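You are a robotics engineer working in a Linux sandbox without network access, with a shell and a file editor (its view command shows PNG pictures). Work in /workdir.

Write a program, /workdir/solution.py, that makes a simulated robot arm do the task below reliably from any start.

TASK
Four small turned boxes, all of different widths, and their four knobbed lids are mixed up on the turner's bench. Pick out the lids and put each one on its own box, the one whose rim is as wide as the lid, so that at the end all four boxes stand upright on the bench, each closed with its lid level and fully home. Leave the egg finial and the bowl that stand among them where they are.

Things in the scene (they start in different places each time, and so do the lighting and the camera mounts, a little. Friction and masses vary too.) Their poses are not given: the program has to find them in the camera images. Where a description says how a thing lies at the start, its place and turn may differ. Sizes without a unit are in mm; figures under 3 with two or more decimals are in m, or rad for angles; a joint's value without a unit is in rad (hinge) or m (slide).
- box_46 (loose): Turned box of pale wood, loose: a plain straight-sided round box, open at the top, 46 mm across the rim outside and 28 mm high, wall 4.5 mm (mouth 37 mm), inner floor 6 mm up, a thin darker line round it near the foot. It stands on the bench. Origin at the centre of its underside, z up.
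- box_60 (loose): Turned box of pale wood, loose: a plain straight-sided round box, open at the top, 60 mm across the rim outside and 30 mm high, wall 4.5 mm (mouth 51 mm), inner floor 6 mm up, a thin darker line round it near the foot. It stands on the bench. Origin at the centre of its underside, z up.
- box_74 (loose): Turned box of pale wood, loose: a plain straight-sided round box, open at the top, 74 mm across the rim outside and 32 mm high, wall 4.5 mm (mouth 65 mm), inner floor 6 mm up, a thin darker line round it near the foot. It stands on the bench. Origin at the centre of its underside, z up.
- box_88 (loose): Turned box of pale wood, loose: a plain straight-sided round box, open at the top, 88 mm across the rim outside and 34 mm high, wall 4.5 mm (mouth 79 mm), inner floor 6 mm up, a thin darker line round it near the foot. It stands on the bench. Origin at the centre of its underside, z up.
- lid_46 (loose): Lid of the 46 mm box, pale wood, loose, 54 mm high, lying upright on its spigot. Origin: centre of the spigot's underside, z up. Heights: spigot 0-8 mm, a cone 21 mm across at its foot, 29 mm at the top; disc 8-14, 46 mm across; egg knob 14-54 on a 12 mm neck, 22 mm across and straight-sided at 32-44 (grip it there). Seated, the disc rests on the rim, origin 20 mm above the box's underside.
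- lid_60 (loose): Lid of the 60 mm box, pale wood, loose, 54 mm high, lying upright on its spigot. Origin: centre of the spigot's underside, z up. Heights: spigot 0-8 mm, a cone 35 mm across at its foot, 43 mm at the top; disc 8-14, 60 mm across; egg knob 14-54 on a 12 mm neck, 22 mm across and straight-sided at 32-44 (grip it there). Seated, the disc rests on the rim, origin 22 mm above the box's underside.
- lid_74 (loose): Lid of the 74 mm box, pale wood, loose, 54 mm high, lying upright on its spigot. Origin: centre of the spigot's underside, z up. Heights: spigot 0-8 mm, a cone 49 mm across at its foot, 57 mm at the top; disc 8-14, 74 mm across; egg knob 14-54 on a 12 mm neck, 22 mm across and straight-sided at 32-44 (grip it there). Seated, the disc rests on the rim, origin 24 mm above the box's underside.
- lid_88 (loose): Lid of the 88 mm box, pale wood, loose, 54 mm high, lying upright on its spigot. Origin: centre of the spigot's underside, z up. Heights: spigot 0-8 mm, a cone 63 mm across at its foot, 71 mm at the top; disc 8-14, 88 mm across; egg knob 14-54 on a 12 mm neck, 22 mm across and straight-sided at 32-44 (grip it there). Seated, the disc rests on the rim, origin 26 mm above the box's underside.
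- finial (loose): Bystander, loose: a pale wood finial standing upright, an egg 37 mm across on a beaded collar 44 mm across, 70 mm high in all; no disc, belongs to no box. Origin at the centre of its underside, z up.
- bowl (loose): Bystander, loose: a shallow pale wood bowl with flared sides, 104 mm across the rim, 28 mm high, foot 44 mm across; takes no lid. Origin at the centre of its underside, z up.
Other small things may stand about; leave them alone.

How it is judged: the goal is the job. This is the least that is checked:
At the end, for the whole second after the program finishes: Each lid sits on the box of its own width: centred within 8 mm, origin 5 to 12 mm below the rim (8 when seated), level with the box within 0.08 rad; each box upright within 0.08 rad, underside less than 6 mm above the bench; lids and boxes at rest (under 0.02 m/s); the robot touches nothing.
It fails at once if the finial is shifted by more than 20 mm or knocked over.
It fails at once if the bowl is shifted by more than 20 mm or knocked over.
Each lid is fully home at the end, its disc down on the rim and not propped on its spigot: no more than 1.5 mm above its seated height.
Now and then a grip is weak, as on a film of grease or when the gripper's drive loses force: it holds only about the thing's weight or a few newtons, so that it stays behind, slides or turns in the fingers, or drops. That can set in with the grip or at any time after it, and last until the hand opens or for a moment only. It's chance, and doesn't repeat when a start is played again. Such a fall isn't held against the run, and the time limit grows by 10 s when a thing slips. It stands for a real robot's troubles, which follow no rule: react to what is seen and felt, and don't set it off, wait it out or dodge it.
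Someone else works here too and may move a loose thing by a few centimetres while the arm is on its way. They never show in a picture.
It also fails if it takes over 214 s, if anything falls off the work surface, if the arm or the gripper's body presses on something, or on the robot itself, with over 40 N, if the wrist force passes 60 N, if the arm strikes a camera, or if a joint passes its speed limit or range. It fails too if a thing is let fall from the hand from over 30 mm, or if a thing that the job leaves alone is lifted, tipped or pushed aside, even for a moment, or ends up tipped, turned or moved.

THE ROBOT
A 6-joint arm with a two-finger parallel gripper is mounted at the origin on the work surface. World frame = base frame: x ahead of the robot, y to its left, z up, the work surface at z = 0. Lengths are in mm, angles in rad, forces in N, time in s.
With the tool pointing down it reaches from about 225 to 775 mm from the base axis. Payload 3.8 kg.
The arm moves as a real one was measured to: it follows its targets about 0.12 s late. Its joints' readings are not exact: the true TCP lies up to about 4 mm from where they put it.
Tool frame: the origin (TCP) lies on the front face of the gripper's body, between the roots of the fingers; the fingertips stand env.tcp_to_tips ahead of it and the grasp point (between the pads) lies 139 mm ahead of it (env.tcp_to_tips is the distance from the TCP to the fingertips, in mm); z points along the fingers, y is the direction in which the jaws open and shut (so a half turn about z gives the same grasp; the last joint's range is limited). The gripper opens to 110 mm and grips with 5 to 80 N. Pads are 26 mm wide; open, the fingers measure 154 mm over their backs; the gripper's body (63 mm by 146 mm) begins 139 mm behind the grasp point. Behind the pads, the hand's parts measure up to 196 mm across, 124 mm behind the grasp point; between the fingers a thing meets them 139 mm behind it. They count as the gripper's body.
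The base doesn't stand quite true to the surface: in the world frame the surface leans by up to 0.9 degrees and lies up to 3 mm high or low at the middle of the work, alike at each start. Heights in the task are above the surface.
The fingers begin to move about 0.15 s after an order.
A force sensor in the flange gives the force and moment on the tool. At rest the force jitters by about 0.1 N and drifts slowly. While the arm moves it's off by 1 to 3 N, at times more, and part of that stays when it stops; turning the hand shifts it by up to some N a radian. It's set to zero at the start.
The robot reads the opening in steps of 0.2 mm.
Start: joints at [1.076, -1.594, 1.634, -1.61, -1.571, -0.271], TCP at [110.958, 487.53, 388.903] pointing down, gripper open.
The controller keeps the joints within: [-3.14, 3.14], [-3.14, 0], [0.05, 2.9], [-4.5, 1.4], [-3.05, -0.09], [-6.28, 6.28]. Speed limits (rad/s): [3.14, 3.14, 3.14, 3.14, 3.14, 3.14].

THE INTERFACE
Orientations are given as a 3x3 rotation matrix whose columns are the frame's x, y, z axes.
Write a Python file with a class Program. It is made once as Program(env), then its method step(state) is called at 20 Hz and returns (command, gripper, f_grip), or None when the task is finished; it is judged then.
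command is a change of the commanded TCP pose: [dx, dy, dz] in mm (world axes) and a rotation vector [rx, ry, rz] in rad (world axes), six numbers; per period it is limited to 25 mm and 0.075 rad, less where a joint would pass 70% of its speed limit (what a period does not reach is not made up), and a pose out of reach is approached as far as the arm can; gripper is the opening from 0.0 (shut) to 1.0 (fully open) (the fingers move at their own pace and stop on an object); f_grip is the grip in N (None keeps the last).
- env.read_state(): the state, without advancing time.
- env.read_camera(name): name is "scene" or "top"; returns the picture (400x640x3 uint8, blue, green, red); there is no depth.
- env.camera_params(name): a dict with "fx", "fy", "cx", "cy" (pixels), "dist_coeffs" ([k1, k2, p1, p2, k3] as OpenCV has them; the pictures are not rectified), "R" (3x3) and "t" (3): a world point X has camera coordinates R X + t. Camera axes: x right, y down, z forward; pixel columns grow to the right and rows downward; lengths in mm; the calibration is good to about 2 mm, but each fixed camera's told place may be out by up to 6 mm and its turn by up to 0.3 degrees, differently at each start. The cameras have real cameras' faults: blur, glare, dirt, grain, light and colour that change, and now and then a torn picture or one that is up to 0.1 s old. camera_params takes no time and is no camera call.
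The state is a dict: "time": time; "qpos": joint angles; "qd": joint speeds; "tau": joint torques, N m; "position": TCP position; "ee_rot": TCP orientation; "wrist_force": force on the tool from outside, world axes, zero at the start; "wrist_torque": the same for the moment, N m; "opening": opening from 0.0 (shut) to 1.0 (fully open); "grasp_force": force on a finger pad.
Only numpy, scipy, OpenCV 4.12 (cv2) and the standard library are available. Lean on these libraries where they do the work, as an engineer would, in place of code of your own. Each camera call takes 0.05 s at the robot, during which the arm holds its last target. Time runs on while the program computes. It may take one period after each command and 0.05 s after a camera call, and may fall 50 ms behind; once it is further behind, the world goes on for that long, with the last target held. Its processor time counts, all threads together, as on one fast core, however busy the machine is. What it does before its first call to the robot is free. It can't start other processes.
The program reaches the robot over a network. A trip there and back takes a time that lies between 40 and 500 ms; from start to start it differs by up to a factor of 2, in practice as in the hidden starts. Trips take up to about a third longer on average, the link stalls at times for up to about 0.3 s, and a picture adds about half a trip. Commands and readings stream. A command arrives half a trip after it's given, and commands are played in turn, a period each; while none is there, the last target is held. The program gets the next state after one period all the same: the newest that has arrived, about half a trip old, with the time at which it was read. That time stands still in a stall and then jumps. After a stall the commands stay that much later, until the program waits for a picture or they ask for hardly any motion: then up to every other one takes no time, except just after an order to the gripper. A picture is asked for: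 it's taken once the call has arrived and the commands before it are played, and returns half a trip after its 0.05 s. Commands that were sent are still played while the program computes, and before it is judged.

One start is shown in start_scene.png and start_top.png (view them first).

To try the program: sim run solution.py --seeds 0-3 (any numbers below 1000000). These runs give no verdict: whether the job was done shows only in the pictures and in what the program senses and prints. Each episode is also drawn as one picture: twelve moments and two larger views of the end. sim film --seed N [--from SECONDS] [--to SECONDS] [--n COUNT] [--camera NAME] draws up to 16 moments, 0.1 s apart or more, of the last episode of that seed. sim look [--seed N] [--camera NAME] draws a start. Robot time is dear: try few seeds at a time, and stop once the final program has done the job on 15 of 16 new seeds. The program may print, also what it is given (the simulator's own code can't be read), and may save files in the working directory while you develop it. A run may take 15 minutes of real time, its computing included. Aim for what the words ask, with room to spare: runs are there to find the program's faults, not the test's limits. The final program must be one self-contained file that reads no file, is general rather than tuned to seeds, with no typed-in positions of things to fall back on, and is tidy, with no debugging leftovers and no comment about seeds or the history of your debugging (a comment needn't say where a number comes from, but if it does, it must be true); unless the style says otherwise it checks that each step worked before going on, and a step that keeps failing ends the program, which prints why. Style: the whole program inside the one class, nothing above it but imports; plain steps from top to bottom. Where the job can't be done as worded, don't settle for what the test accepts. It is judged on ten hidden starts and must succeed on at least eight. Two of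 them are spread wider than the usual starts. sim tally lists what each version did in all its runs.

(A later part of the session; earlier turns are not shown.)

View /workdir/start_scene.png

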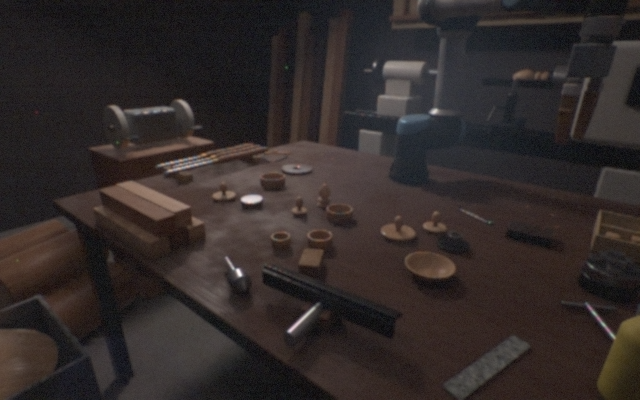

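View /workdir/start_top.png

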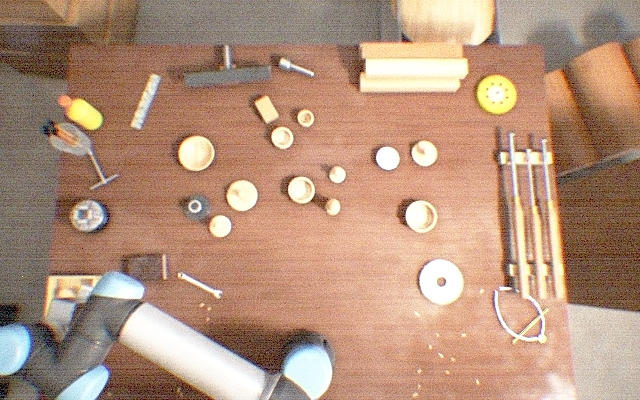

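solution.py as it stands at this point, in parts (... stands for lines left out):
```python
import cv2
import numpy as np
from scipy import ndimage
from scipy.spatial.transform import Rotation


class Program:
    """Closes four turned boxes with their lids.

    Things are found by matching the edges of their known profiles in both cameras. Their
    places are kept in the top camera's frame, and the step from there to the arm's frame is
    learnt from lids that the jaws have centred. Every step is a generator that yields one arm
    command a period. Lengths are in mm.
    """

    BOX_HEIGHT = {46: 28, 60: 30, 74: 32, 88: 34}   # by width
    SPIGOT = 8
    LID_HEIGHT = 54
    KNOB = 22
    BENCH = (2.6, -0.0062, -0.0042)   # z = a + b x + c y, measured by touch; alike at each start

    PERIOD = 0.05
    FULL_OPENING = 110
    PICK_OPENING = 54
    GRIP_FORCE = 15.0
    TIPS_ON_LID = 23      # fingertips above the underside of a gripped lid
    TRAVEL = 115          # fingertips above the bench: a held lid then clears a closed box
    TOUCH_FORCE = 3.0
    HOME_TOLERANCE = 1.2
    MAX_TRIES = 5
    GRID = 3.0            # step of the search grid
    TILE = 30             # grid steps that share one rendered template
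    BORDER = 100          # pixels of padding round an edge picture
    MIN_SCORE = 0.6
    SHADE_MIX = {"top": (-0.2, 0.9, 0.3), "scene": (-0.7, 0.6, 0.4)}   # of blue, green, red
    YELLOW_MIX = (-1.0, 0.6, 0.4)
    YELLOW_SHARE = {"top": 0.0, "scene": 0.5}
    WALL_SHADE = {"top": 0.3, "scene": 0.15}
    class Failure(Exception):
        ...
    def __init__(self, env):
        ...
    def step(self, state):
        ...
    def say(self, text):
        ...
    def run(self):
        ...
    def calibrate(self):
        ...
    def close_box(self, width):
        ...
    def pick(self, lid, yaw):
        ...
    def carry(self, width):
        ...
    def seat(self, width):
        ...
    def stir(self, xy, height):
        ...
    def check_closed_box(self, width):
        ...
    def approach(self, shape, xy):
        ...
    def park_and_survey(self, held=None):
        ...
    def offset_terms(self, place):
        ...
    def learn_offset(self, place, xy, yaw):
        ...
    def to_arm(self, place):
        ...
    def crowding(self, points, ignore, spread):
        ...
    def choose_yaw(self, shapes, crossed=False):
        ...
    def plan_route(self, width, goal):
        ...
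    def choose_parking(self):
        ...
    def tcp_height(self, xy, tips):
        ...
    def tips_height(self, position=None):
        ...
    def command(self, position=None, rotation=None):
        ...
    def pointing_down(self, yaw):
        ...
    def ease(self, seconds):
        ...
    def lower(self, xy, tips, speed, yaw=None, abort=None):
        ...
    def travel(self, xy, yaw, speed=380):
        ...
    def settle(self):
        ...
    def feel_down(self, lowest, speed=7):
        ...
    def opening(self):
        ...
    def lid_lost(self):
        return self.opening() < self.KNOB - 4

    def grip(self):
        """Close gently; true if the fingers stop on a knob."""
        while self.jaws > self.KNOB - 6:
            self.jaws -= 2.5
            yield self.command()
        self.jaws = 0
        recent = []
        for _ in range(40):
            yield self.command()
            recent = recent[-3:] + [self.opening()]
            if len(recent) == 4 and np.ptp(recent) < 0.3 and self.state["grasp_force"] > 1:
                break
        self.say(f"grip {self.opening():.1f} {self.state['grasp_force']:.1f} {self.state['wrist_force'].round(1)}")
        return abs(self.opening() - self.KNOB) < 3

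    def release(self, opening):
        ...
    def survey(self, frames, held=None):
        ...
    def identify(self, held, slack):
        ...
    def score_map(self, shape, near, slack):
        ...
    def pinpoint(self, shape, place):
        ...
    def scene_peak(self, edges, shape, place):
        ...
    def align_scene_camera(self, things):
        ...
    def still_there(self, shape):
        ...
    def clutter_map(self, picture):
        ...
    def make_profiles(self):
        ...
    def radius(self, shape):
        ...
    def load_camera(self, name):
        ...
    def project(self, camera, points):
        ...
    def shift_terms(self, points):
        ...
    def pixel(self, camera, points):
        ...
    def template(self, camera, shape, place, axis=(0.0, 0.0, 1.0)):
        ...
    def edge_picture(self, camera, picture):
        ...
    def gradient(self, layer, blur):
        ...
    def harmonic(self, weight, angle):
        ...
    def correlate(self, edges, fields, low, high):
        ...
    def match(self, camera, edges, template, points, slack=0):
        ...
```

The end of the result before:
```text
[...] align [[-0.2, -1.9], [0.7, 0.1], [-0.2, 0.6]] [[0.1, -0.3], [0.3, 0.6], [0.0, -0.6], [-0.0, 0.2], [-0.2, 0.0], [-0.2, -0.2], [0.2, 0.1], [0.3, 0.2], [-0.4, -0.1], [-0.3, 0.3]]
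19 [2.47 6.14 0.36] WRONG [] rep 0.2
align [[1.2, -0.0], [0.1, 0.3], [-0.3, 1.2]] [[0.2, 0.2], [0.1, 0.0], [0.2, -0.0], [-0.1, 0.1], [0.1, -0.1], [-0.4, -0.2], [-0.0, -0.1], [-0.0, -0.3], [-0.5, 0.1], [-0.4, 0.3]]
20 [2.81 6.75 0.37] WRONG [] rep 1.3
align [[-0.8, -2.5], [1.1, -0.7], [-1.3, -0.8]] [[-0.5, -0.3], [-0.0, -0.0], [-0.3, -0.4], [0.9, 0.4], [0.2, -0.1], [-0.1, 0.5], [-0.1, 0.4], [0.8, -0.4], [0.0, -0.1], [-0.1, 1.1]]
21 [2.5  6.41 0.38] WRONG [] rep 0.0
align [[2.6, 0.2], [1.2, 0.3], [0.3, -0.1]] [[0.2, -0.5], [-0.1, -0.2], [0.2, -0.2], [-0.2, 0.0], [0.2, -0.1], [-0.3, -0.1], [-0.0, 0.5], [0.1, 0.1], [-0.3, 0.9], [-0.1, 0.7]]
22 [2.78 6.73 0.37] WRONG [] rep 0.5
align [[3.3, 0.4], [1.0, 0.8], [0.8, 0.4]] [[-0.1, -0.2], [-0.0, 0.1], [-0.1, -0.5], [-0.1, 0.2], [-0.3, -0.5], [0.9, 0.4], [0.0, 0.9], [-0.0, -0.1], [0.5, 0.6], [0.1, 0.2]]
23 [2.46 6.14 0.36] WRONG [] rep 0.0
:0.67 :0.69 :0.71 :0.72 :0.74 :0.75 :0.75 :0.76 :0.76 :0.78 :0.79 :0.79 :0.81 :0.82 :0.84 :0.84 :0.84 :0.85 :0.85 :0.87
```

```bash
cd /workdir; sed -i 's/BENCH = (2.6, -0.0062, -0.0042)/BENCH = (2.9, -0.0067, -0.0044)/' solution.py; time sim run solution.py --seeds 0-3 | cut -c1-330
```

```text
seed 0: ran (73.82 s, 12.1 s of it while the program computed)
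  peaks (forces smoothed over 0.04 s; joint_speed as a share of its limit): {'wrist_N': 3.85, 'joint_speed': 0.38}
  printed:
    align [[1.0, -3.0], [0.6, 0.2], [0.0, -0.9]] [[0.1, -0.0], [0.2, -0.1], [-0.0, -0.0], [-0.1, 0.1], [0.1, -0.3], [-0.9, 0.5], [0.1, -0.0], [-0.3, 0.2], [-0.3, 0.1], [1.5, 1.7]]
      12.5 s  lid_88:1.46@[303. 303.] lid_60:1.42@[ 408. -339.] lid_74:1.42@[ 636. -297.] bowl:1.36@[ 696. -141.] lid_46:1.30@[690. -12.] box_74:1.19@[459. -60.] box_88:1.13@[438. 261.] box_60:1.09@[597. 246.] box_46:1.06@[546.  27.] finial:1.03@[576. 339.]
      12.5 s  yaw cost 0.09
      17.3 s  lid_74 check [0. 0.] 0.79->0.75
      20.3 s  grip 19.0 15.0 [1.3 0.7 0. ]
      26.0 s  lid_88:1.45@[303. 303.] lid_74:1.44@[ 639. -297.] lid_60:1.39@[ 408. -339.] bowl:1.34@[ 696. -141.] lid_46:1.28@[690. -12.] box_74:1.19@[459. -60.] box_60:1.13@[597. 246.] box_88:1.12@[438. 261.] box_46:1.05@[546.  27.] finial:1.02@[576. 339.]
      26.0 s  yaw cost 0.07
      28.8 s  lid_74 check [0. 0.] 0.80->0.75
      31.9 s  grip 19.0 15.0 [ 1.  -0.   0.7]
      37.9 s  lid_88:1.45@[303. 303.] lid_74:1.42@[ 639. -297.] lid_60:1.39@[ 408. -339.] bowl:1.35@[ 696. -141.] lid_46:1.30@[690. -12.] box_74:1.18@[459. -60.] box_60:1.12@[597. 246.] box_88:1.11@[438. 261.] box_46:1.05@[546.  27.] finial:1.02@[576. 339.]
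      37.9 s  yaw cost 0.06
      40.4 s  lid_74 check [-0.2  0. ] 0.81->0.77
      43.4 s  grip 19.0 15.0 [ 0.8 -0.  -0.1]
      49.3 s  lid_88:1.45@[303. 303.] lid_74:1.41@[ 642. -300.] lid_60:1.38@[ 408. -339.] bowl:1.34@[ 696. -141.] lid_46:1.29@[690. -12.] box_74:1.17@[459. -60.] box_88:1.12@[438. 261.] box_60:1.09@[597. 246.] box_46:1.04@[546.  27.] finial:1.02@[576. 339.]
      49.3 s  yaw cost 0.10
      51.9 s  lid_74 check [0.4 0. ] 0.78->0.77
      54.9 s  grip 19.0 15.0 [ 0.8 -0.3  0.4]
      60.6 s  lid_88:1.44@[303. 303.] lid_74:1.40@[ 642. -300.] lid_60:1.38@[ 408. -339.] bowl:1.35@[ 696. -141.] lid_46:1.29@[690. -12.] box_74:1.18@[459. -60.] box_88:1.11@[438. 261.] box_60:1.08@[597. 246.] box_46:1.05@[546.  27.] finial:1.03@[576. 339.]
      60.6 s  yaw cost 0.11
      63.2 s  lid_74 check [0. 0.] 0.76->0.73
      66.3 s  grip 19.0 15.0 [ 1.3 -0.   0.1]
      72.3 s  lid_88:1.45@[303. 303.] lid_74:1.39@[ 645. -300.] lid_60:1.37@[ 408. -339.] bowl:1.36@[ 696. -141.] lid_46:1.28@[690. -12.] box_74:1.17@[459. -60.] box_88:1.12@[438. 261.] box_60:1.09@[597. 246.] box_46:1.07@[546.  27.] finial:1.02@[576. 339.]
    Stopped: could not centre lid_74 between the jaws
seed 1: ran (79.43 s, 12.18 s of it while the program computed)
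  peaks (forces smoothed over 0.04 s; joint_speed as a share of its limit): {'wrist_N': 2.58, 'joint_speed': 0.38}
  printed:
    align [[-4.7, 1.3], [-0.9, 0.6], [-1.3, 0.3]] [[-0.2, -0.3], [-0.4, 0.2], [-0.1, 0.2], [-0.1, -0.1], [0.3, -0.2], [0.7, 0.3], [-0.2, 0.7], [0.5, -0.1], [0.2, 0.0], [-0.1, -0.1]]
      14.0 s  lid_88:1.46@[ 516. -309.] lid_74:1.43@[600. 180.] lid_60:1.42@[312. 363.] lid_46:1.40@[510.  96.] bowl:1.38@[ 375. -204.] box_74:1.19@[501. -21.] box_46:1.17@[633. -54.] finial:1.10@[ 618. -300.] box_60:1.07@[ 330. -306.] box_88:0.98@[423. 285.]
      14.0 s  yaw cost 0.32
      17.4 s  lid_74 check [-0.2 -0.2] 0.88->0.80
      20.9 s  grip 19.0 15.0 [-0.2 -0.6 -0. ]
      27.6 s  lid_74:1.46@[594. 183.] lid_88:1.44@[ 516. -309.] bowl:1.40@[ 375. -204.] lid_46:1.37@[510.  96.] lid_60:1.35@[312. 363.] box_46:1.25@[633. -54.] box_74:1.17@[501. -21.] finial:1.09@[ 615. -300.] box_60:1.03@[ 330. -306.] box_88:1.00@[423. 285.]
      27.6 s  yaw cost 0.17
      30.1 s  lid_74 check [0. 0.] 0.86->0.84
      33.5 s  grip 19.0 15.0 [1.1 1.7 0.8]
      40.2 s  lid_74:1.46@[588. 183.] lid_88:1.44@[ 516. -309.] bowl:1.40@[ 375. -204.] lid_46:1.38@[510.  96.] lid_60:1.34@[312. 363.] box_46:1.25@[633. -54.] box_74:1.12@[501. -21.] finial:1.10@[ 615. -300.] box_60:1.03@[ 330. -306.] box_88:1.02@[423. 285.]
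      40.2 s  yaw cost 0.13
      42.7 s  lid_74 check [0.  0.2] 0.86->0.84
      46.1 s  grip 19.0 15.0 [1.1 0.9 0.7]
      52.8 s  lid_74:1.45@[582. 180.] lid_88:1.43@[ 516. -309.] bowl:1.40@[ 375. -204.] lid_46:1.37@[510.  96.] lid_60:1.34@[312. 363.] box_46:1.26@[633. -54.] box_74:1.11@[501. -21.] finial:1.09@[ 615. -300.] box_60:1.02@[ 330. -306.] box_88:1.01@[423. 285.]
      52.8 s  yaw cost 0.15
      55.3 s  lid_74 check [0. 0.] 0.87->0.86
      58.6 s  grip 19.0 15.0 [1.3 1.9 1. ]
      65.3 s  lid_74:1.45@[579. 180.] lid_88:1.44@[ 516. -309.] bowl:1.40@[ 375. -204.] lid_46:1.37@[510.  96.] lid_60:1.35@[312. 363.] box_46:1.26@[633. -54.] box_74:1.11@[501. -21.] finial:1.09@[ 615. -300.] box_60:1.02@[ 330. -306.] box_88:1.01@[423. 285.]
      65.3 s  yaw cost 0.21
      67.7 s  lid_74 check [0. 0.] 0.87->0.85
      71.1 s  grip 18.7 15.0 [1.2 0.8 0.5]
      77.8 s  lid_74:1.44@[570. 180.] lid_88:1.44@[ 516. -309.] bowl:1.39@[ 375. -204.] lid_46:1.38@[510.  96.] lid_60:1.35@[312. 363.] box_46:1.25@[633. -54.] box_74:1.11@[501. -21.] finial:1.10@[ 615. -300.] box_60:1.03@[ 330. -306.] box_88:1.01@[423. 285.]
    Stopped: could not centre lid_74 between the jaws
seed 2: ran (67.49 s, 11.97 s of it while the program computed)
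  peaks (forces smoothed over 0.04 s; joint_speed as a share of its limit): {'wrist_N': 2.55, 'joint_speed': 0.37}
  printed:
    align [[2.5, 0.6], [1.0, 0.3], [-1.6, 0.0]] [[0.1, -0.1], [0.2, 0.1], [-0.1, -0.8], [-0.8, 0.1], [0.4, -0.2], [-0.7, 0.2], [0.0, 0.1], [0.3, -0.1], [0.5, 1.0], [-0.5, 0.2]]
      12.2 s  lid_88:1.48@[372. 222.] lid_60:1.43@[585. 234.] lid_74:1.39@[546.  72.] bowl:1.37@[660. -84.] lid_46:1.25@[ 537. -165.] box_46:1.24@[471. -12.] box_88:1.11@[ 423. -282.] box_74:1.11@[ 663. -207.] finial:1.09@[444. 126.] box_60:1.08@[ 564. -267.]
      12.2 s  yaw cost 0.55
      15.3 s  lid_74 check [0. 0.] 0.81->0.81
      18.4 s  grip 19.0 6.7 [ 0.2  1.2 -0.1]
      23.8 s  lid_88:1.45@[372. 222.] lid_60:1.41@[585. 234.] lid_74:1.40@[552.  75.] bowl:1.35@[660. -84.] box_46:1.23@[471. -12.] lid_46:1.23@[ 537. -165.] box_74:1.10@[ 660. -207.] box_88:1.10@[ 423. -282.] box_60:1.06@[ 564. -267.] finial:1.01@[444. 126.]
      23.8 s  yaw cost 0.87
      26.0 s  lid_74 check [-0.2 -0.2] 0.81->0.81
      29.0 s  grip 17.8 15.0 [0.6 0.5 0.2]
      34.3 s  lid_88:1.45@[372. 222.] lid_60:1.41@[585. 234.] lid_74:1.40@[561.  75.] bowl:1.35@[660. -84.] lid_46:1.24@[ 537. -165.] box_46:1.24@[471. -12.] box_74:1.09@[ 660. -207.] box_88:1.08@[ 423. -282.] box_60:1.07@[ 564. -267.] finial:1.00@[444. 126.]
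      34.3 s  yaw cost 0.91
      36.5 s  lid_74 check [ 0.  -0.2] 0.81->0.81
      39.6 s  grip 17.8 15.0 [ 0.1  0.7 -0.3]
      45.2 s  lid_88:1.44@[372. 222.] lid_74:1.42@[567.  78.] lid_60:1.40@[585. 234.] bowl:1.35@[660. -84.] box_46:1.24@[471. -12.] lid_46:1.23@[ 537. -165.] box_88:1.10@[ 423. -282.] box_74:1.09@[ 660. -207.] box_60:1.07@[ 564. -267.] finial:1.02@[444. 126.]
      45.2 s  yaw cost 0.71
      47.4 s  lid_74 check [0.2 0. ] 0.83->0.83
      50.4 s  grip 17.8 15.0 [ 0.1  0.9 -0.1]
      55.6 s  lid_88:1.45@[372. 222.] lid_60:1.41@[585. 234.] lid_74:1.41@[576.  81.] bowl:1.35@[660. -84.] box_46:1.23@[471. -12.] lid_46:1.22@[ 537. -165.] box_74:1.10@[ 660. -207.] box_88:1.09@[ 423. -282.] box_60:1.07@[ 564. -267.] finial:1.01@[444. 126.]
      55.6 s  yaw cost 0.85
      57.8 s  lid_74 check [-0.2 -0.2] 0.81->0.80
      60.8 s  grip 17.8 15.0 [0.4 0.5 0.3]
      66.0 s  lid_88:1.44@[372. 222.] lid_74:1.41@[585.  84.] lid_60:1.40@[585. 234.] bowl:1.35@[660. -84.] box_46:1.25@[471. -12.] lid_46:1.23@[ 537. -165.] box_74:1.10@[ 663. -207.] box_88:1.10@[ 423. -282.] box_60:1.06@[ 564. -267.] finial:1.02@[444. 126.]
    Stopped: could not centre lid_74 between the jaws
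seed 3: ran (76.23 s, 12.04 s of it while the program computed)
  peaks (forces smoothed over 0.04 s; joint_speed as a share of its limit): {'wrist_N': 2.57, 'joint_speed': 0.38}; upsets: ['lid_46 was moved 25 mm at 15.6 s']
  printed:
    align [[1.5, 0.9], [0.2, 0.9], [0.7, 0.3]] [[-0.2, 0.1], [0.2, -0.3], [0.4, -0.0], [0.1, -0.1], [0.1, -0.1], [-0.9, 0.5], [-0.2, 0.3], [-0.5, -0.1], [-0.4, -0.4], [0.9, 0.5]]
      12.5 s  lid_88:1.51@[ 588. -216.] lid_74:1.47@[699. -18.] lid_60:1.43@[ 375. -354.] lid_46:1.37@[ 471. -126.] bowl:1.31@[639. 378.] box_46:1.25@[477. 108.] box_88:1.21@[594.  12.] box_60:1.21@[357. 222.] box_74:1.16@[540. 267.] finial:1.05@[474. 408.]
      12.5 s  yaw cost 1.53
      16.5 s  lid_74 check [0. 0.] 0.86->0.84
      19.8 s  grip 19.2 5.3 [ 0.4 -0.9 -0.7]
      23.4 s  grip 17.8 15.0 [-1.9  0.1 -0.1]
      29.2 s  lid_88:1.50@[ 588. -216.] lid_74:1.45@[702. -24.] lid_60:1.42@[ 375. -354.] lid_46:1.33@[ 456. -105.] bowl:1.30@[639. 378.] box_46:1.24@[477. 108.] box_88:1.21@[594.  12.] box_60:1.20@[357. 222.] box_74:1.16@[540. 267.] finial:1.04@[474. 408.]
      29.2 s  yaw cost 1.14
      31.7 s  lid_74 check [0.2 0. ] 0.84->0.80
      34.7 s  grip 17.8 15.0 [-2.1  0.2 -0.9]
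      40.5 s  lid_88:1.49@[ 588. -216.] lid_74:1.46@[699. -30.] lid_60:1.42@[ 375. -354.] lid_46:1.34@[ 456. -105.] bowl:1.30@[639. 378.] box_46:1.24@[477. 108.] box_60:1.21@[357. 222.] box_88:1.20@[594.  12.] box_74:1.15@[540. 267.] finial:1.04@[474. 408.]
      40.5 s  yaw cost 1.38
      43.0 s  lid_74 check [0.2 0.2] 0.86->0.84
      46.1 s  grip 17.8 15.0 [-2.8 -0.6 -0.1]
      51.8 s  lid_88:1.49@[ 588. -216.] lid_74:1.43@[699. -36.] lid_60:1.42@[ 375. -354.] lid_46:1.34@[ 456. -105.] bowl:1.30@[639. 378.] box_46:1.23@[477. 108.] box_60:1.21@[357. 222.] box_88:1.20@[594.  12.] box_74:1.15@[540. 267.] finial:1.04@[474. 408.]
      51.8 s  yaw cost 1.33
      54.4 s  lid_74 check [-0.2  0.2] 0.84->0.83
      57.4 s  grip 17.8 15.0 [-1.5 -0.9 -0.6]
      63.3 s  lid_88:1.49@[ 588. -216.] lid_74:1.44@[699. -39.] lid_60:1.42@[ 375. -354.] lid_46:1.34@[ 456. -105.] bowl:1.30@[639. 378.] box_46:1.24@[477. 108.] box_88:1.21@[594.  12.] box_60:1.21@[357. 222.] box_74:1.16@[540. 267.] finial:1.03@[474. 408.]
      63.3 s  yaw cost 1.19
      65.8 s  lid_74 check [0.  0.2] 0.85->0.82
      68.9 s  grip 17.8 15.0 [-2.3 -0.1 -0.5]
      74.7 s  lid_88:1.49@[ 588. -216.] lid_74:1.45@[699. -45.] lid_60:1.42@[ 375. -354.] lid_46:1.34@[ 456. -105.] bowl:1.30@[639. 378.] box_46:1.24@[477. 108.] box_60:1.21@[357. 222.] box_88:1.21@[594.  12.] box_74:1.15@[540. 267.] finial:1.04@[474. 408.]
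    Stopped: could not centre lid_74 between the jaws
seed 0 drawn, picture: /workdir/pics/film_30_0.png
seed 1 drawn, picture: /workdir/pics/film_30_1.png
seed 2 drawn, picture: /workdir/pics/film_30_2.png
seed 3 drawn, picture: /workdir/pics/film_30_3.png
4 run

real	0m57.049s
user	0m0.022s
sys	0m0.004s
```

```bash
cd /workdir; sim film --seed 2 --from 27 --to 30 --n 6; sim film --seed 1 --from 19 --to 22 --n 4 --camera scene
```

View /workdir/pics/film_30_2.png

```text
picture: /workdir/pics/part_0_2.png
picture: /workdir/pics/part_1_1.png
```

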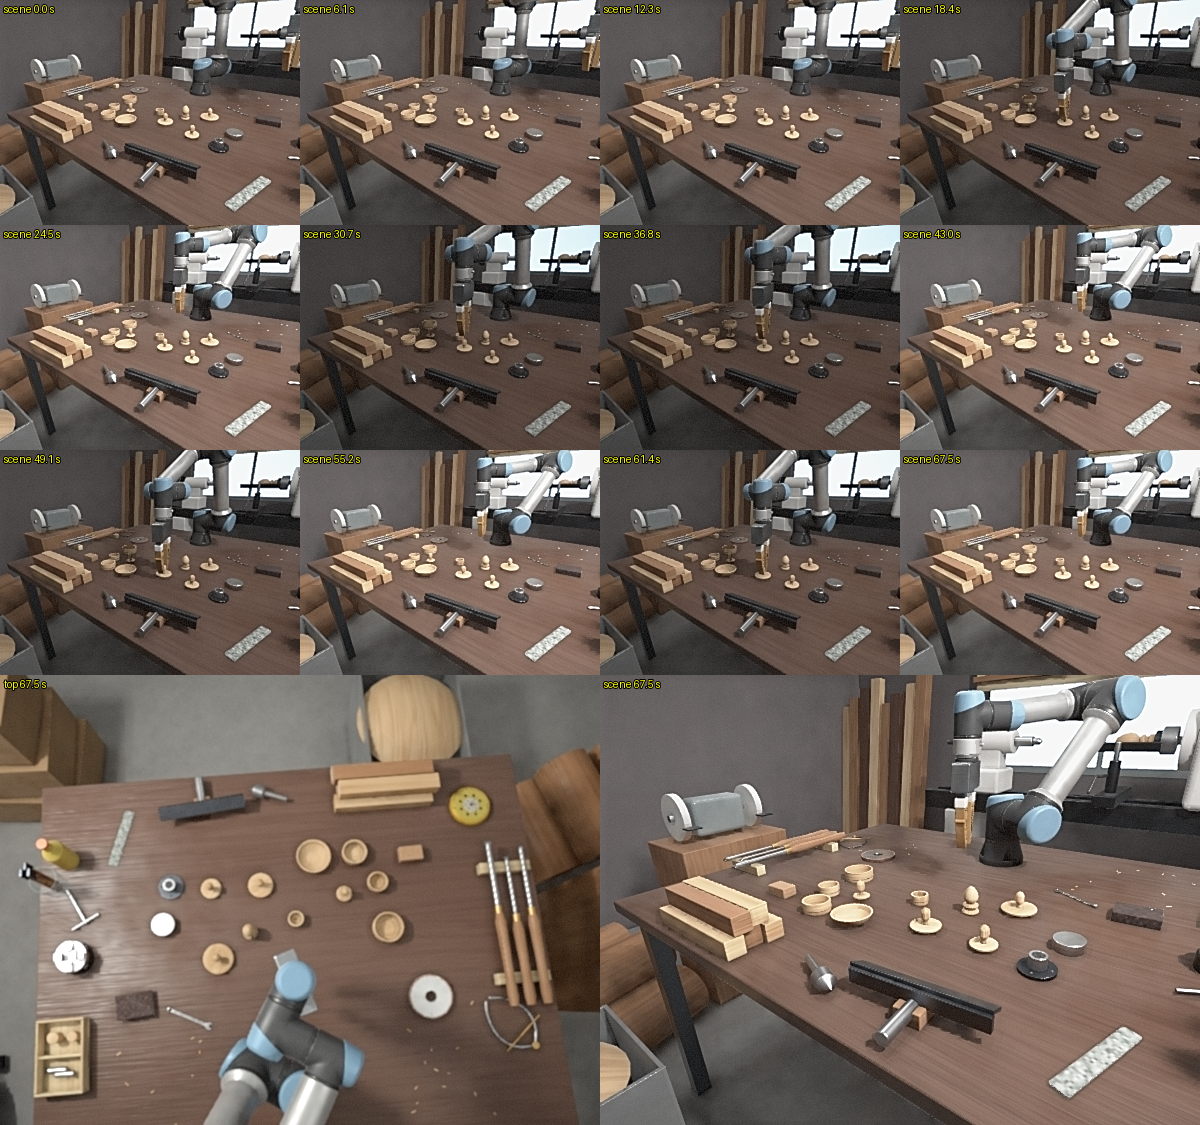

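View /workdir/pics/part_0_2.png

View /workdir/pics/part_1_1.png

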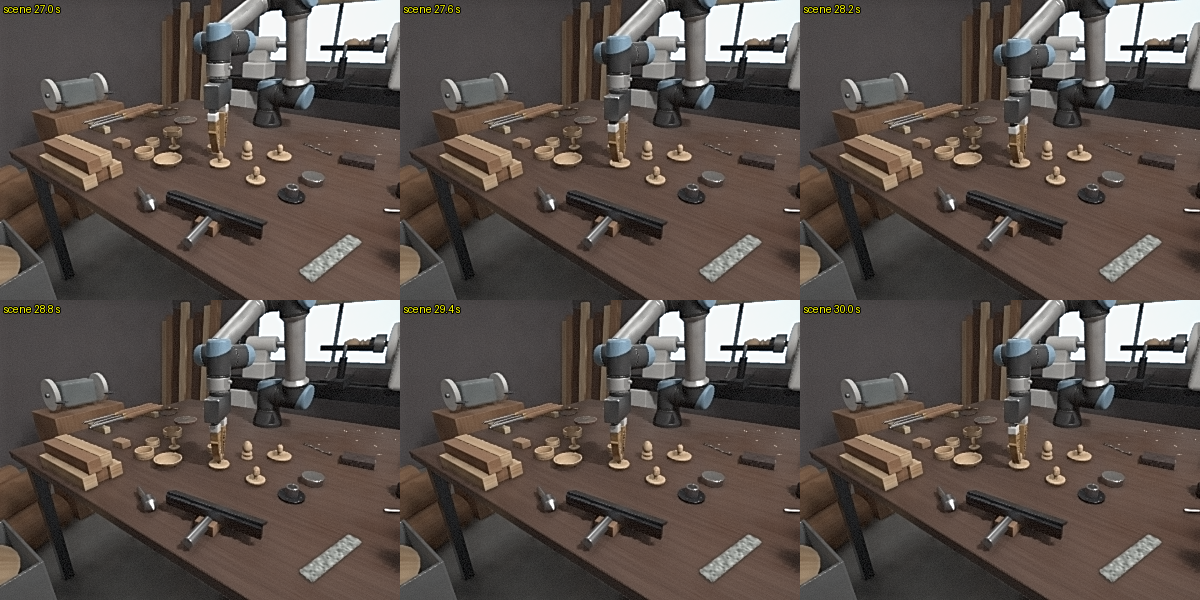

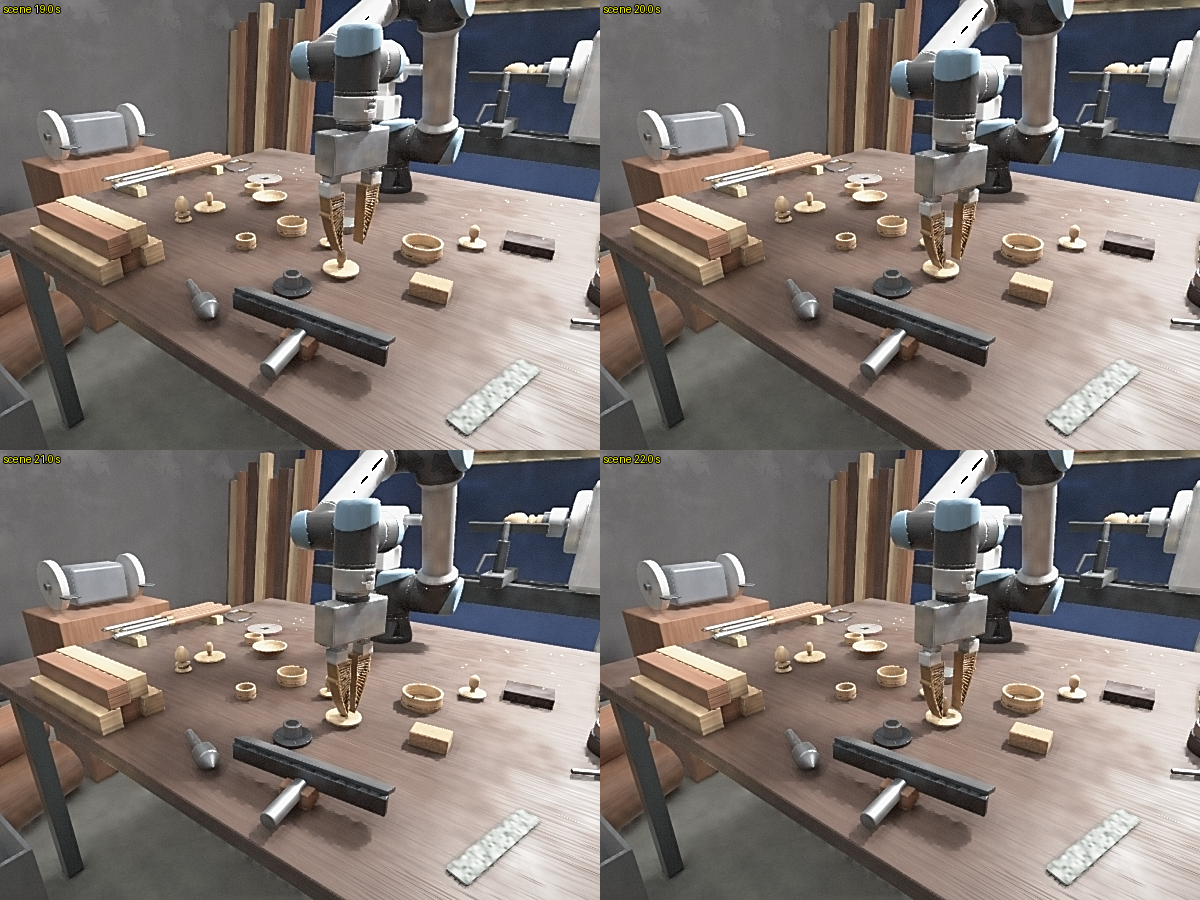

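```bash
cd /workdir; python3 - <<'E'
s=open('solution.py').read()
s=s.replace("return self.opening() < self.KNOB - 4","return self.opening() < self.KNOB - 8")
s=s.replace("return abs(self.opening() - self.KNOB) < 3","return -7 < self.opening() - self.KNOB < 3   # the fingers flex under load")
s=s.replace("""recent = recent[-3:] + [self.opening()]
            if len(recent) == 4 and np.ptp(recent) < 0.3 and self.state["grasp_force"] > 1:""","""recent = recent[-3:] + [self.opening()]
            if len(recent) == 4 and np.ptp(recent) < 0.3 and self.state["grasp_force"] > 0.8 * self.GRIP_FORCE:""")
open('solution.py','w').write(s)
E
cat > mkdev.py <<'E'
import sys
s=open('solution.py').read().replace('class Program:','class Base:')
s+='''

import pickle, os
class Env:
    def __init__(s,e): s.e=e; s.tcp_to_tips=e.tcp_to_tips; s.pics=[]
    def camera_params(s,c): return s.e.camera_params(c)
    def read_state(s): return s.e.read_state()
    def read_camera(s,c):
        p=s.e.read_camera(c); s.pics.append((s.e.read_state()['time'],c,p)); return p
class Program(Base):
    def __init__(s,env):
        s.trace=[]; s.hist=[]
        super().__init__(Env(env))
    def survey(s,*a,**k):
        super().survey(*a,**k); s.hist.append((s.state['time'],dict(s.things)))
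    def step(s,st):
        r=super().step(st)
        s.trace.append([st['time'],*st['position'],*st['wrist_force'],st['opening']*110,st['grasp_force'],*s.position,s.jaws,*st['wrist_torque']])
        if r is None:
            par={c:s.env.camera_params(c) for c in('top','scene')}
            n=int(abs(par['top']['t'][0])*1e6)%100000
            pickle.dump(dict(par=par,trace=np.array(s.trace),pics=s.env.pics,hist=s.hist,st=st),open(f'runs/r{n}.pkl','wb')); print('SAVED',n)
        return r
'''
if len(sys.argv)>1: s+=open(sys.argv[1]).read()
open('dev.py','w').write(s)
E
cat > go.sh <<'E'
mkdir -p runs; python3 mkdev.py $2; sim run dev.py --seeds $1 > log.txt; cat log.txt >> all.log
python3 - <<'P'
import re,os
for b in re.split(r'(?m)^(?=seed \d+: )',open('log.txt').read()):
    m=re.search(r'SAVED (\d+)',b)
    if m: os.rename(f'runs/r{m[1]}.pkl',f"runs/s{re.match(r'seed (\d+)',b)[1]}.pkl")
P
grep -vE "align|SAVED|drawn" log.txt | sed -E 's/@\[[^]]*\]//g' | cut -c1-260
E
bash go.sh 0-3
```

```text
seed 0: ran (114.36 s, 13.79 s of it while the program computed)
  peaks (forces smoothed over 0.04 s; joint_speed as a share of its limit): {'wrist_N': 21.99, 'joint_speed': 0.49}
  printed:
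      12.9 s  lid_88:1.45 lid_74:1.42 lid_60:1.42 bowl:1.35 lid_46:1.31 box_74:1.17 box_88:1.13 box_60:1.11 box_46:1.09 finial:1.02
      12.9 s  yaw cost 0.09
      17.6 s  lid_74 check [0.2 0. ] 0.81->0.73
      20.7 s  grip 19.0 15.0 [1.7 0.3 0.9]
      24.1 s  grip 19.0 15.0 [-8.7 -4.3 -0.2]
      30.1 s  lid_88:1.45 lid_74:1.41 lid_60:1.39 bowl:1.35 lid_46:1.30 box_74:1.16 box_88:1.11 box_60:1.11 box_46:1.08 finial:0.99
      30.1 s  residual along jaw +2.7
      30.1 s  residual along jaw +1.4
      30.1 s  arm offset [-3.  -0.2]
      30.1 s  yaw cost 0.10
      33.1 s  lid_88 check [0. 0.] 0.78->0.73
      36.0 s  grip 19.0 15.0 [-4.7 -0.   0.1]
      39.9 s  box_88 check [ 0.4 -0.2] 0.52->0.42
      44.2 s  lid 88 bears -0.1 mm from seated
      49.7 s  lid_74:1.41 lid_60:1.39 closed_88:1.36 bowl:1.35 lid_46:1.29 box_74:1.16 box_60:1.10 box_46:1.08 finial:1.06
      49.7 s  residual along jaw +3.2
      49.7 s  box 88 is closed
      49.7 s  yaw cost 0.00
      52.8 s  lid_74 check [0.2 0.2] 0.79->0.74
      55.6 s  grip 19.0 15.0 [-4.4  0.2  0.3]
      60.6 s  box_74 check [-0.2 -0.2] 0.45->0.46
      64.9 s  lid 74 bears +0.0 mm from seated
      70.3 s  lid_60:1.41 closed_88:1.39 bowl:1.35 closed_74:1.30 lid_46:1.30 box_60:1.12 box_46:1.07 finial:1.03
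      70.3 s  residual along jaw +1.3
      70.3 s  box 74 is closed
      70.3 s  yaw cost 0.14
      72.7 s  lid_60 check [0. 0.] 0.74->0.71
      75.7 s  grip 19.0 15.0 [-4.2  0.2  0.2]
      83.4 s  box_60 check [0. 0.] 0.52->0.47
      87.7 s  lid 60 bears -0.1 mm from seated
      93.6 s  closed_88:1.37 bowl:1.36 closed_74:1.31 lid_46:1.30 closed_60:1.23 box_46:1.07 finial:1.03
      93.6 s  residual along jaw +0.1
      93.6 s  box 60 is closed
      93.6 s  yaw cost 0.02
      96.2 s  lid_46 check [0.2 0. ] 0.73->0.65
      99.1 s  grip 18.7 15.0 [-3.9 -0.1  0.4]
     103.1 s  box_46 check [-0.2  0.2] 0.45->0.43
     107.5 s  lid 46 bears -0.2 mm from seated
     112.9 s  closed_88:1.37 bowl:1.34 closed_74:1.24 closed_60:1.23 closed_46:1.09 finial:1.05
     112.9 s  residual along jaw +0.2
     112.9 s  box 46 is closed
     112.9 s  all four boxes are closed
seed 1: ran (164.21 s, 15.26 s of it while the program computed)
  peaks (forces smoothed over 0.04 s; joint_speed as a share of its limit): {'wrist_N': 21.23, 'joint_speed': 0.5}
  printed:
      14.2 s  lid_88:1.46 lid_74:1.43 lid_60:1.42 lid_46:1.39 bowl:1.38 box_74:1.18 box_46:1.17 finial:1.11 box_60:1.07 box_88:0.97
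      14.2 s  yaw cost 0.32
      17.5 s  lid_74 check [-0.2  0. ] 0.88->0.81
      20.9 s  grip 19.0 15.0 [ 0.2 -0.8  0.3]
      26.1 s  grip 18.5 9.8 [ 1.3  7.2 -0. ]
      33.0 s  lid_88:1.43 lid_74:1.43 bowl:1.39 lid_46:1.38 lid_60:1.35 box_46:1.24 finial:1.10 box_74:1.09 box_60:1.02 box_88:1.00
      33.0 s  residual along jaw -7.6
      33.0 s  residual along jaw +7.5
      33.0 s  arm offset [ 5.8 -9. ]
      33.0 s  yaw cost 0.34
      36.2 s  lid_88 check [ 0.2 -0.4] 0.85->0.83
      40.8 s  grip 19.4 4.7 [2.  4.  0.5]
      42.9 s  lid lost at [ 522. -316.  208.]
      49.6 s  lid_46:1.45 lid_88:1.44 lid_74:1.43 bowl:1.36 lid_60:1.34 box_46:1.26 box_74:1.16 finial:1.14 box_60:1.03 box_88:1.00
      49.6 s  yaw cost 0.37
      53.3 s  lid_74 check [0. 0.] 0.87->0.85
      56.7 s  grip 17.8 15.0 [1.9 6.  0.6]
      61.9 s  box_74 check [ 0.2 -0.4] 0.59->0.58
      66.7 s  lid 74 bears -0.1 mm from seated
      73.3 s  lid_88:1.47 bowl:1.38 lid_46:1.38 closed_74:1.37 lid_60:1.35 box_46:1.27 finial:1.08 box_60:1.07 box_88:1.01
      73.3 s  residual along jaw +2.2
      73.3 s  box 74 is closed
      73.3 s  yaw cost 0.20
      76.0 s  lid_60 check [ 0.  -0.2] 0.81->0.77
      80.6 s  grip 20.8 0.9 [1.5 2.3 0.9]
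      82.8 s  lid lost at [316. 356. 210.]
      89.2 s  lid_88:1.44 lid_46:1.39 closed_74:1.39 bowl:1.35 lid_60:1.34 box_46:1.26 finial:1.12 box_60:1.04 box_88:1.00
      89.2 s  yaw cost 0.05
      92.0 s  lid_46 check [-0.2 -0.4] 0.81->0.76
      95.3 s  grip 17.8 15.0 [2.3 3.  1.2]
     100.0 s  box_46 check [0.2 0. ] 0.64->0.64
     105.0 s  lid 46 bears -0.3 mm from seated
     111.9 s  lid_88:1.47 bowl:1.38 closed_74:1.38 lid_60:1.34 closed_46:1.21 finial:1.08 box_60:1.07 box_88:1.00
     111.9 s  residual along jaw -1.1
     111.9 s  box 46 is closed
     111.9 s  yaw cost 0.24
     114.7 s  lid_88 check [0. 0.] 0.87->0.84
     118.0 s  grip 17.8 15.0 [2.8 5.7 0.4]
     125.9 s  box_88 check [ 0.2 -0.2] 0.59->0.52
     130.7 s  lid 88 bears -0.1 mm from seated
     137.4 s  closed_74:1.40 bowl:1.38 lid_60:1.35 closed_88:1.24 closed_46:1.23 finial:1.11 box_60:1.03
     137.4 s  residual along jaw +1.1
     137.4 s  box 88 is closed
     137.4 s  yaw cost 0.46
     139.6 s  lid_60 check [ 0.2 -0.2] 0.80->0.76
     142.9 s  grip 17.8 15.0 [1.9 2.3 0.9]
     151.1 s  box_60 check [0. 0.] 0.49->0.50
     155.9 s  lid 60 bears -0.1 mm from seated
     162.6 s  closed_74:1.40 bowl:1.36 closed_60:1.35 closed_88:1.24 closed_46:1.22 finial:1.14
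     162.6 s  residual along jaw -0.7
     162.6 s  box 60 is closed
     162.6 s  all four boxes are closed
seed 2: ran (111.44 s, 13.57 s of it while the program computed)
  peaks (forces smoothed over 0.04 s; joint_speed as a share of its limit): {'wrist_N': 20.4, 'joint_speed': 0.37}; upsets: ['lid_46 was moved 19 mm at 38.0 s']
  printed:
      12.7 s  lid_88:1.48 lid_60:1.43 lid_74:1.39 bowl:1.37 lid_46:1.24 box_46:1.24 box_74:1.11 box_88:1.11 finial:1.08 box_60:1.07
      12.7 s  yaw cost 0.51
      15.8 s  lid_74 check [0. 0.] 0.81->0.82
      18.8 s  grip 19.0 15.0 [0.1 0.8 0.3]
      22.6 s  grip 19.0 15.0 [-1.6 -1.6  0.4]
      28.1 s  lid_88:1.45 lid_60:1.40 lid_74:1.40 bowl:1.35 box_46:1.24 lid_46:1.23 box_88:1.10 box_74:1.10 box_60:1.06 finial:1.00
      28.1 s  residual along jaw +8.9
      28.1 s  residual along jaw +0.9
      28.1 s  arm offset [-8.8 -1.8]
      28.1 s  yaw cost 0.26
      30.2 s  lid_88 check [-0.2  0. ] 0.84->0.84
      33.1 s  grip 19.0 15.0 [-0.8 -1.   0.1]
      39.5 s  box_88 check [0.2 0. ] 0.52->0.54
      43.7 s  lid 88 bears -0.3 mm from seated
      49.1 s  lid_60:1.41 lid_74:1.40 bowl:1.35 closed_88:1.26 box_46:1.24 lid_46:1.23 box_74:1.10 box_60:1.07 finial:1.02
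      49.1 s  residual along jaw +0.7
      49.1 s  box 88 is closed
      49.1 s  yaw cost 0.83
      51.7 s  lid_74 check [0. 0.] 0.80->0.80
      54.5 s  grip 18.7 15.0 [ 0.3 -0.1 -0.1]
      59.9 s  box_74 check [0. 0.] 0.50->0.49
      64.1 s  lid 74 bears -0.2 mm from seated
      69.7 s  lid_60:1.42 bowl:1.36 box_46:1.31 closed_88:1.25 closed_74:1.24 lid_46:1.21 finial:1.04 box_60:1.00
      69.7 s  residual along jaw +0.7
      69.7 s  box 74 is closed
      69.7 s  yaw cost 0.14
      72.6 s  lid_60 check [0.2 0. ] 0.86->0.85
      75.4 s  grip 19.0 15.0 [-0.2 -0.5  0.7]
      82.1 s  box_60 check [ 0.  -0.2] 0.43->0.42
      86.3 s  lid 60 bears -0.2 mm from seated
      91.7 s  bowl:1.36 box_46:1.30 closed_74:1.26 closed_88:1.26 lid_46:1.23 closed_60:1.15 finial:1.00
      91.7 s  residual along jaw -0.6
      91.7 s  box 60 is closed
      91.7 s  yaw cost 0.12
      93.9 s  lid_46 check [0.6 0. ] 0.61->0.57
      96.7 s  grip 19.0 15.0 [-0.9 -1.   0.3]
     100.8 s  box_46 check [-0.2  0. ] 0.66->0.66
     105.0 s  lid 46 bears -0.0 mm from seated
     110.0 s  bowl:1.36 closed_88:1.28 closed_46:1.26 closed_74:1.26 closed_60:1.16 finial:1.01
     110.0 s  residual along jaw -0.1
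     110.0 s  box 46 is closed
     110.0 s  all four boxes are closed
seed 3: stopped at 139.68 s: the force at the wrist passed 60 N (139.68 s, 13.75 s of it while the program computed)
  peaks (forces smoothed over 0.04 s; joint_speed as a share of its limit): {'wrist_N': 60.03, 'joint_speed': 0.4}; upsets: ['lid_46 was moved 25 mm at 16.0 s']
  printed:
      12.9 s  lid_88:1.51 lid_74:1.47 lid_60:1.43 lid_46:1.37 bowl:1.32 box_46:1.25 box_88:1.21 box_60:1.20 box_74:1.16 finial:1.04
      12.9 s  yaw cost 1.41
      16.9 s  lid_74 check [0.2 0. ] 0.86->0.84
      19.9 s  grip 19.0 15.0 [ 0.1 -0.1 -0.3]
      25.0 s  grip 19.7 4.3 [-2.  -0.3 -0.4]
      30.9 s  lid_88:1.50 lid_74:1.45 lid_60:1.42 lid_46:1.33 bowl:1.30 box_46:1.24 box_60:1.21 box_88:1.21 box_74:1.15 finial:1.04
      30.9 s  residual along jaw +1.8
      30.9 s  residual along jaw -5.5
      30.9 s  arm offset [-0.5  5.8]
      30.9 s  yaw cost 0.26
      34.1 s  lid_88 check [0.  0.2] 0.85->0.84
      37.1 s  grip 17.8 15.0 [-0.  -0.9 -0.2]
      41.6 s  box_88 check [-0.2  0. ] 0.66->0.67
      47.2 s  lid 88 met nothing
      53.0 s  lid_74:1.45 closed_88:1.43 lid_60:1.43 bowl:1.30 box_46:1.24 lid_46:1.22 box_60:1.21 box_74:1.16 finial:1.05
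      53.0 s  yaw cost 0.09
      55.5 s  lid_74 check [0. 0.] 0.84->0.83
      58.4 s  grip 17.8 15.0 [ 0.8 -0.7 -0.1]
      64.2 s  box_74 check [-0.2  0. ] 0.67->0.65
      69.8 s  lid 74 met nothing
      75.6 s  closed_88:1.43 lid_60:1.43 closed_74:1.36 bowl:1.30 box_46:1.25 lid_46:1.22 box_60:1.15 finial:1.04
      75.6 s  yaw cost 0.15
      78.3 s  lid_60 check [0. 0.] 0.82->0.80
      81.3 s  grip 17.8 15.0 [-0.1 -0.8  0.1]
      89.0 s  box_60 check [0. 0.] 0.53->0.52
      93.3 s  lid 60 bears -0.1 mm from seated
      98.8 s  closed_88:1.43 closed_74:1.36 closed_60:1.34 bowl:1.30 box_46:1.25 lid_46:1.22 finial:1.05
      98.8 s  residual along jaw -0.3
      98.8 s  box 60 is closed
      98.8 s  yaw cost 0.48
     101.6 s  lid_46 check [0.2 0.2] 0.59->0.57
     104.6 s  grip 17.8 15.0 [ 0.2 -0.1  0.4]
     109.4 s  box_46 check [0. 0.] 0.67->0.64
     113.8 s  lid 46 bears -0.3 mm from seated
     119.5 s  closed_88:1.45 closed_74:1.36 closed_60:1.34 bowl:1.31 closed_46:1.27 finial:1.04
     119.5 s  residual along jaw +1.1
     119.5 s  box 46 is closed
     127.1 s  knob 88 stands +inf mm from seated
     133.4 s  knob 74 stands -1.7 mm from seated
     133.4 s  yaw cost 0.05
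     135.2 s  lid_88 check [0. 0.] 0.82->0.78
     138.1 s  grip 17.8 15.0 [ 0.7 -1.  -0.9]
4 run
```

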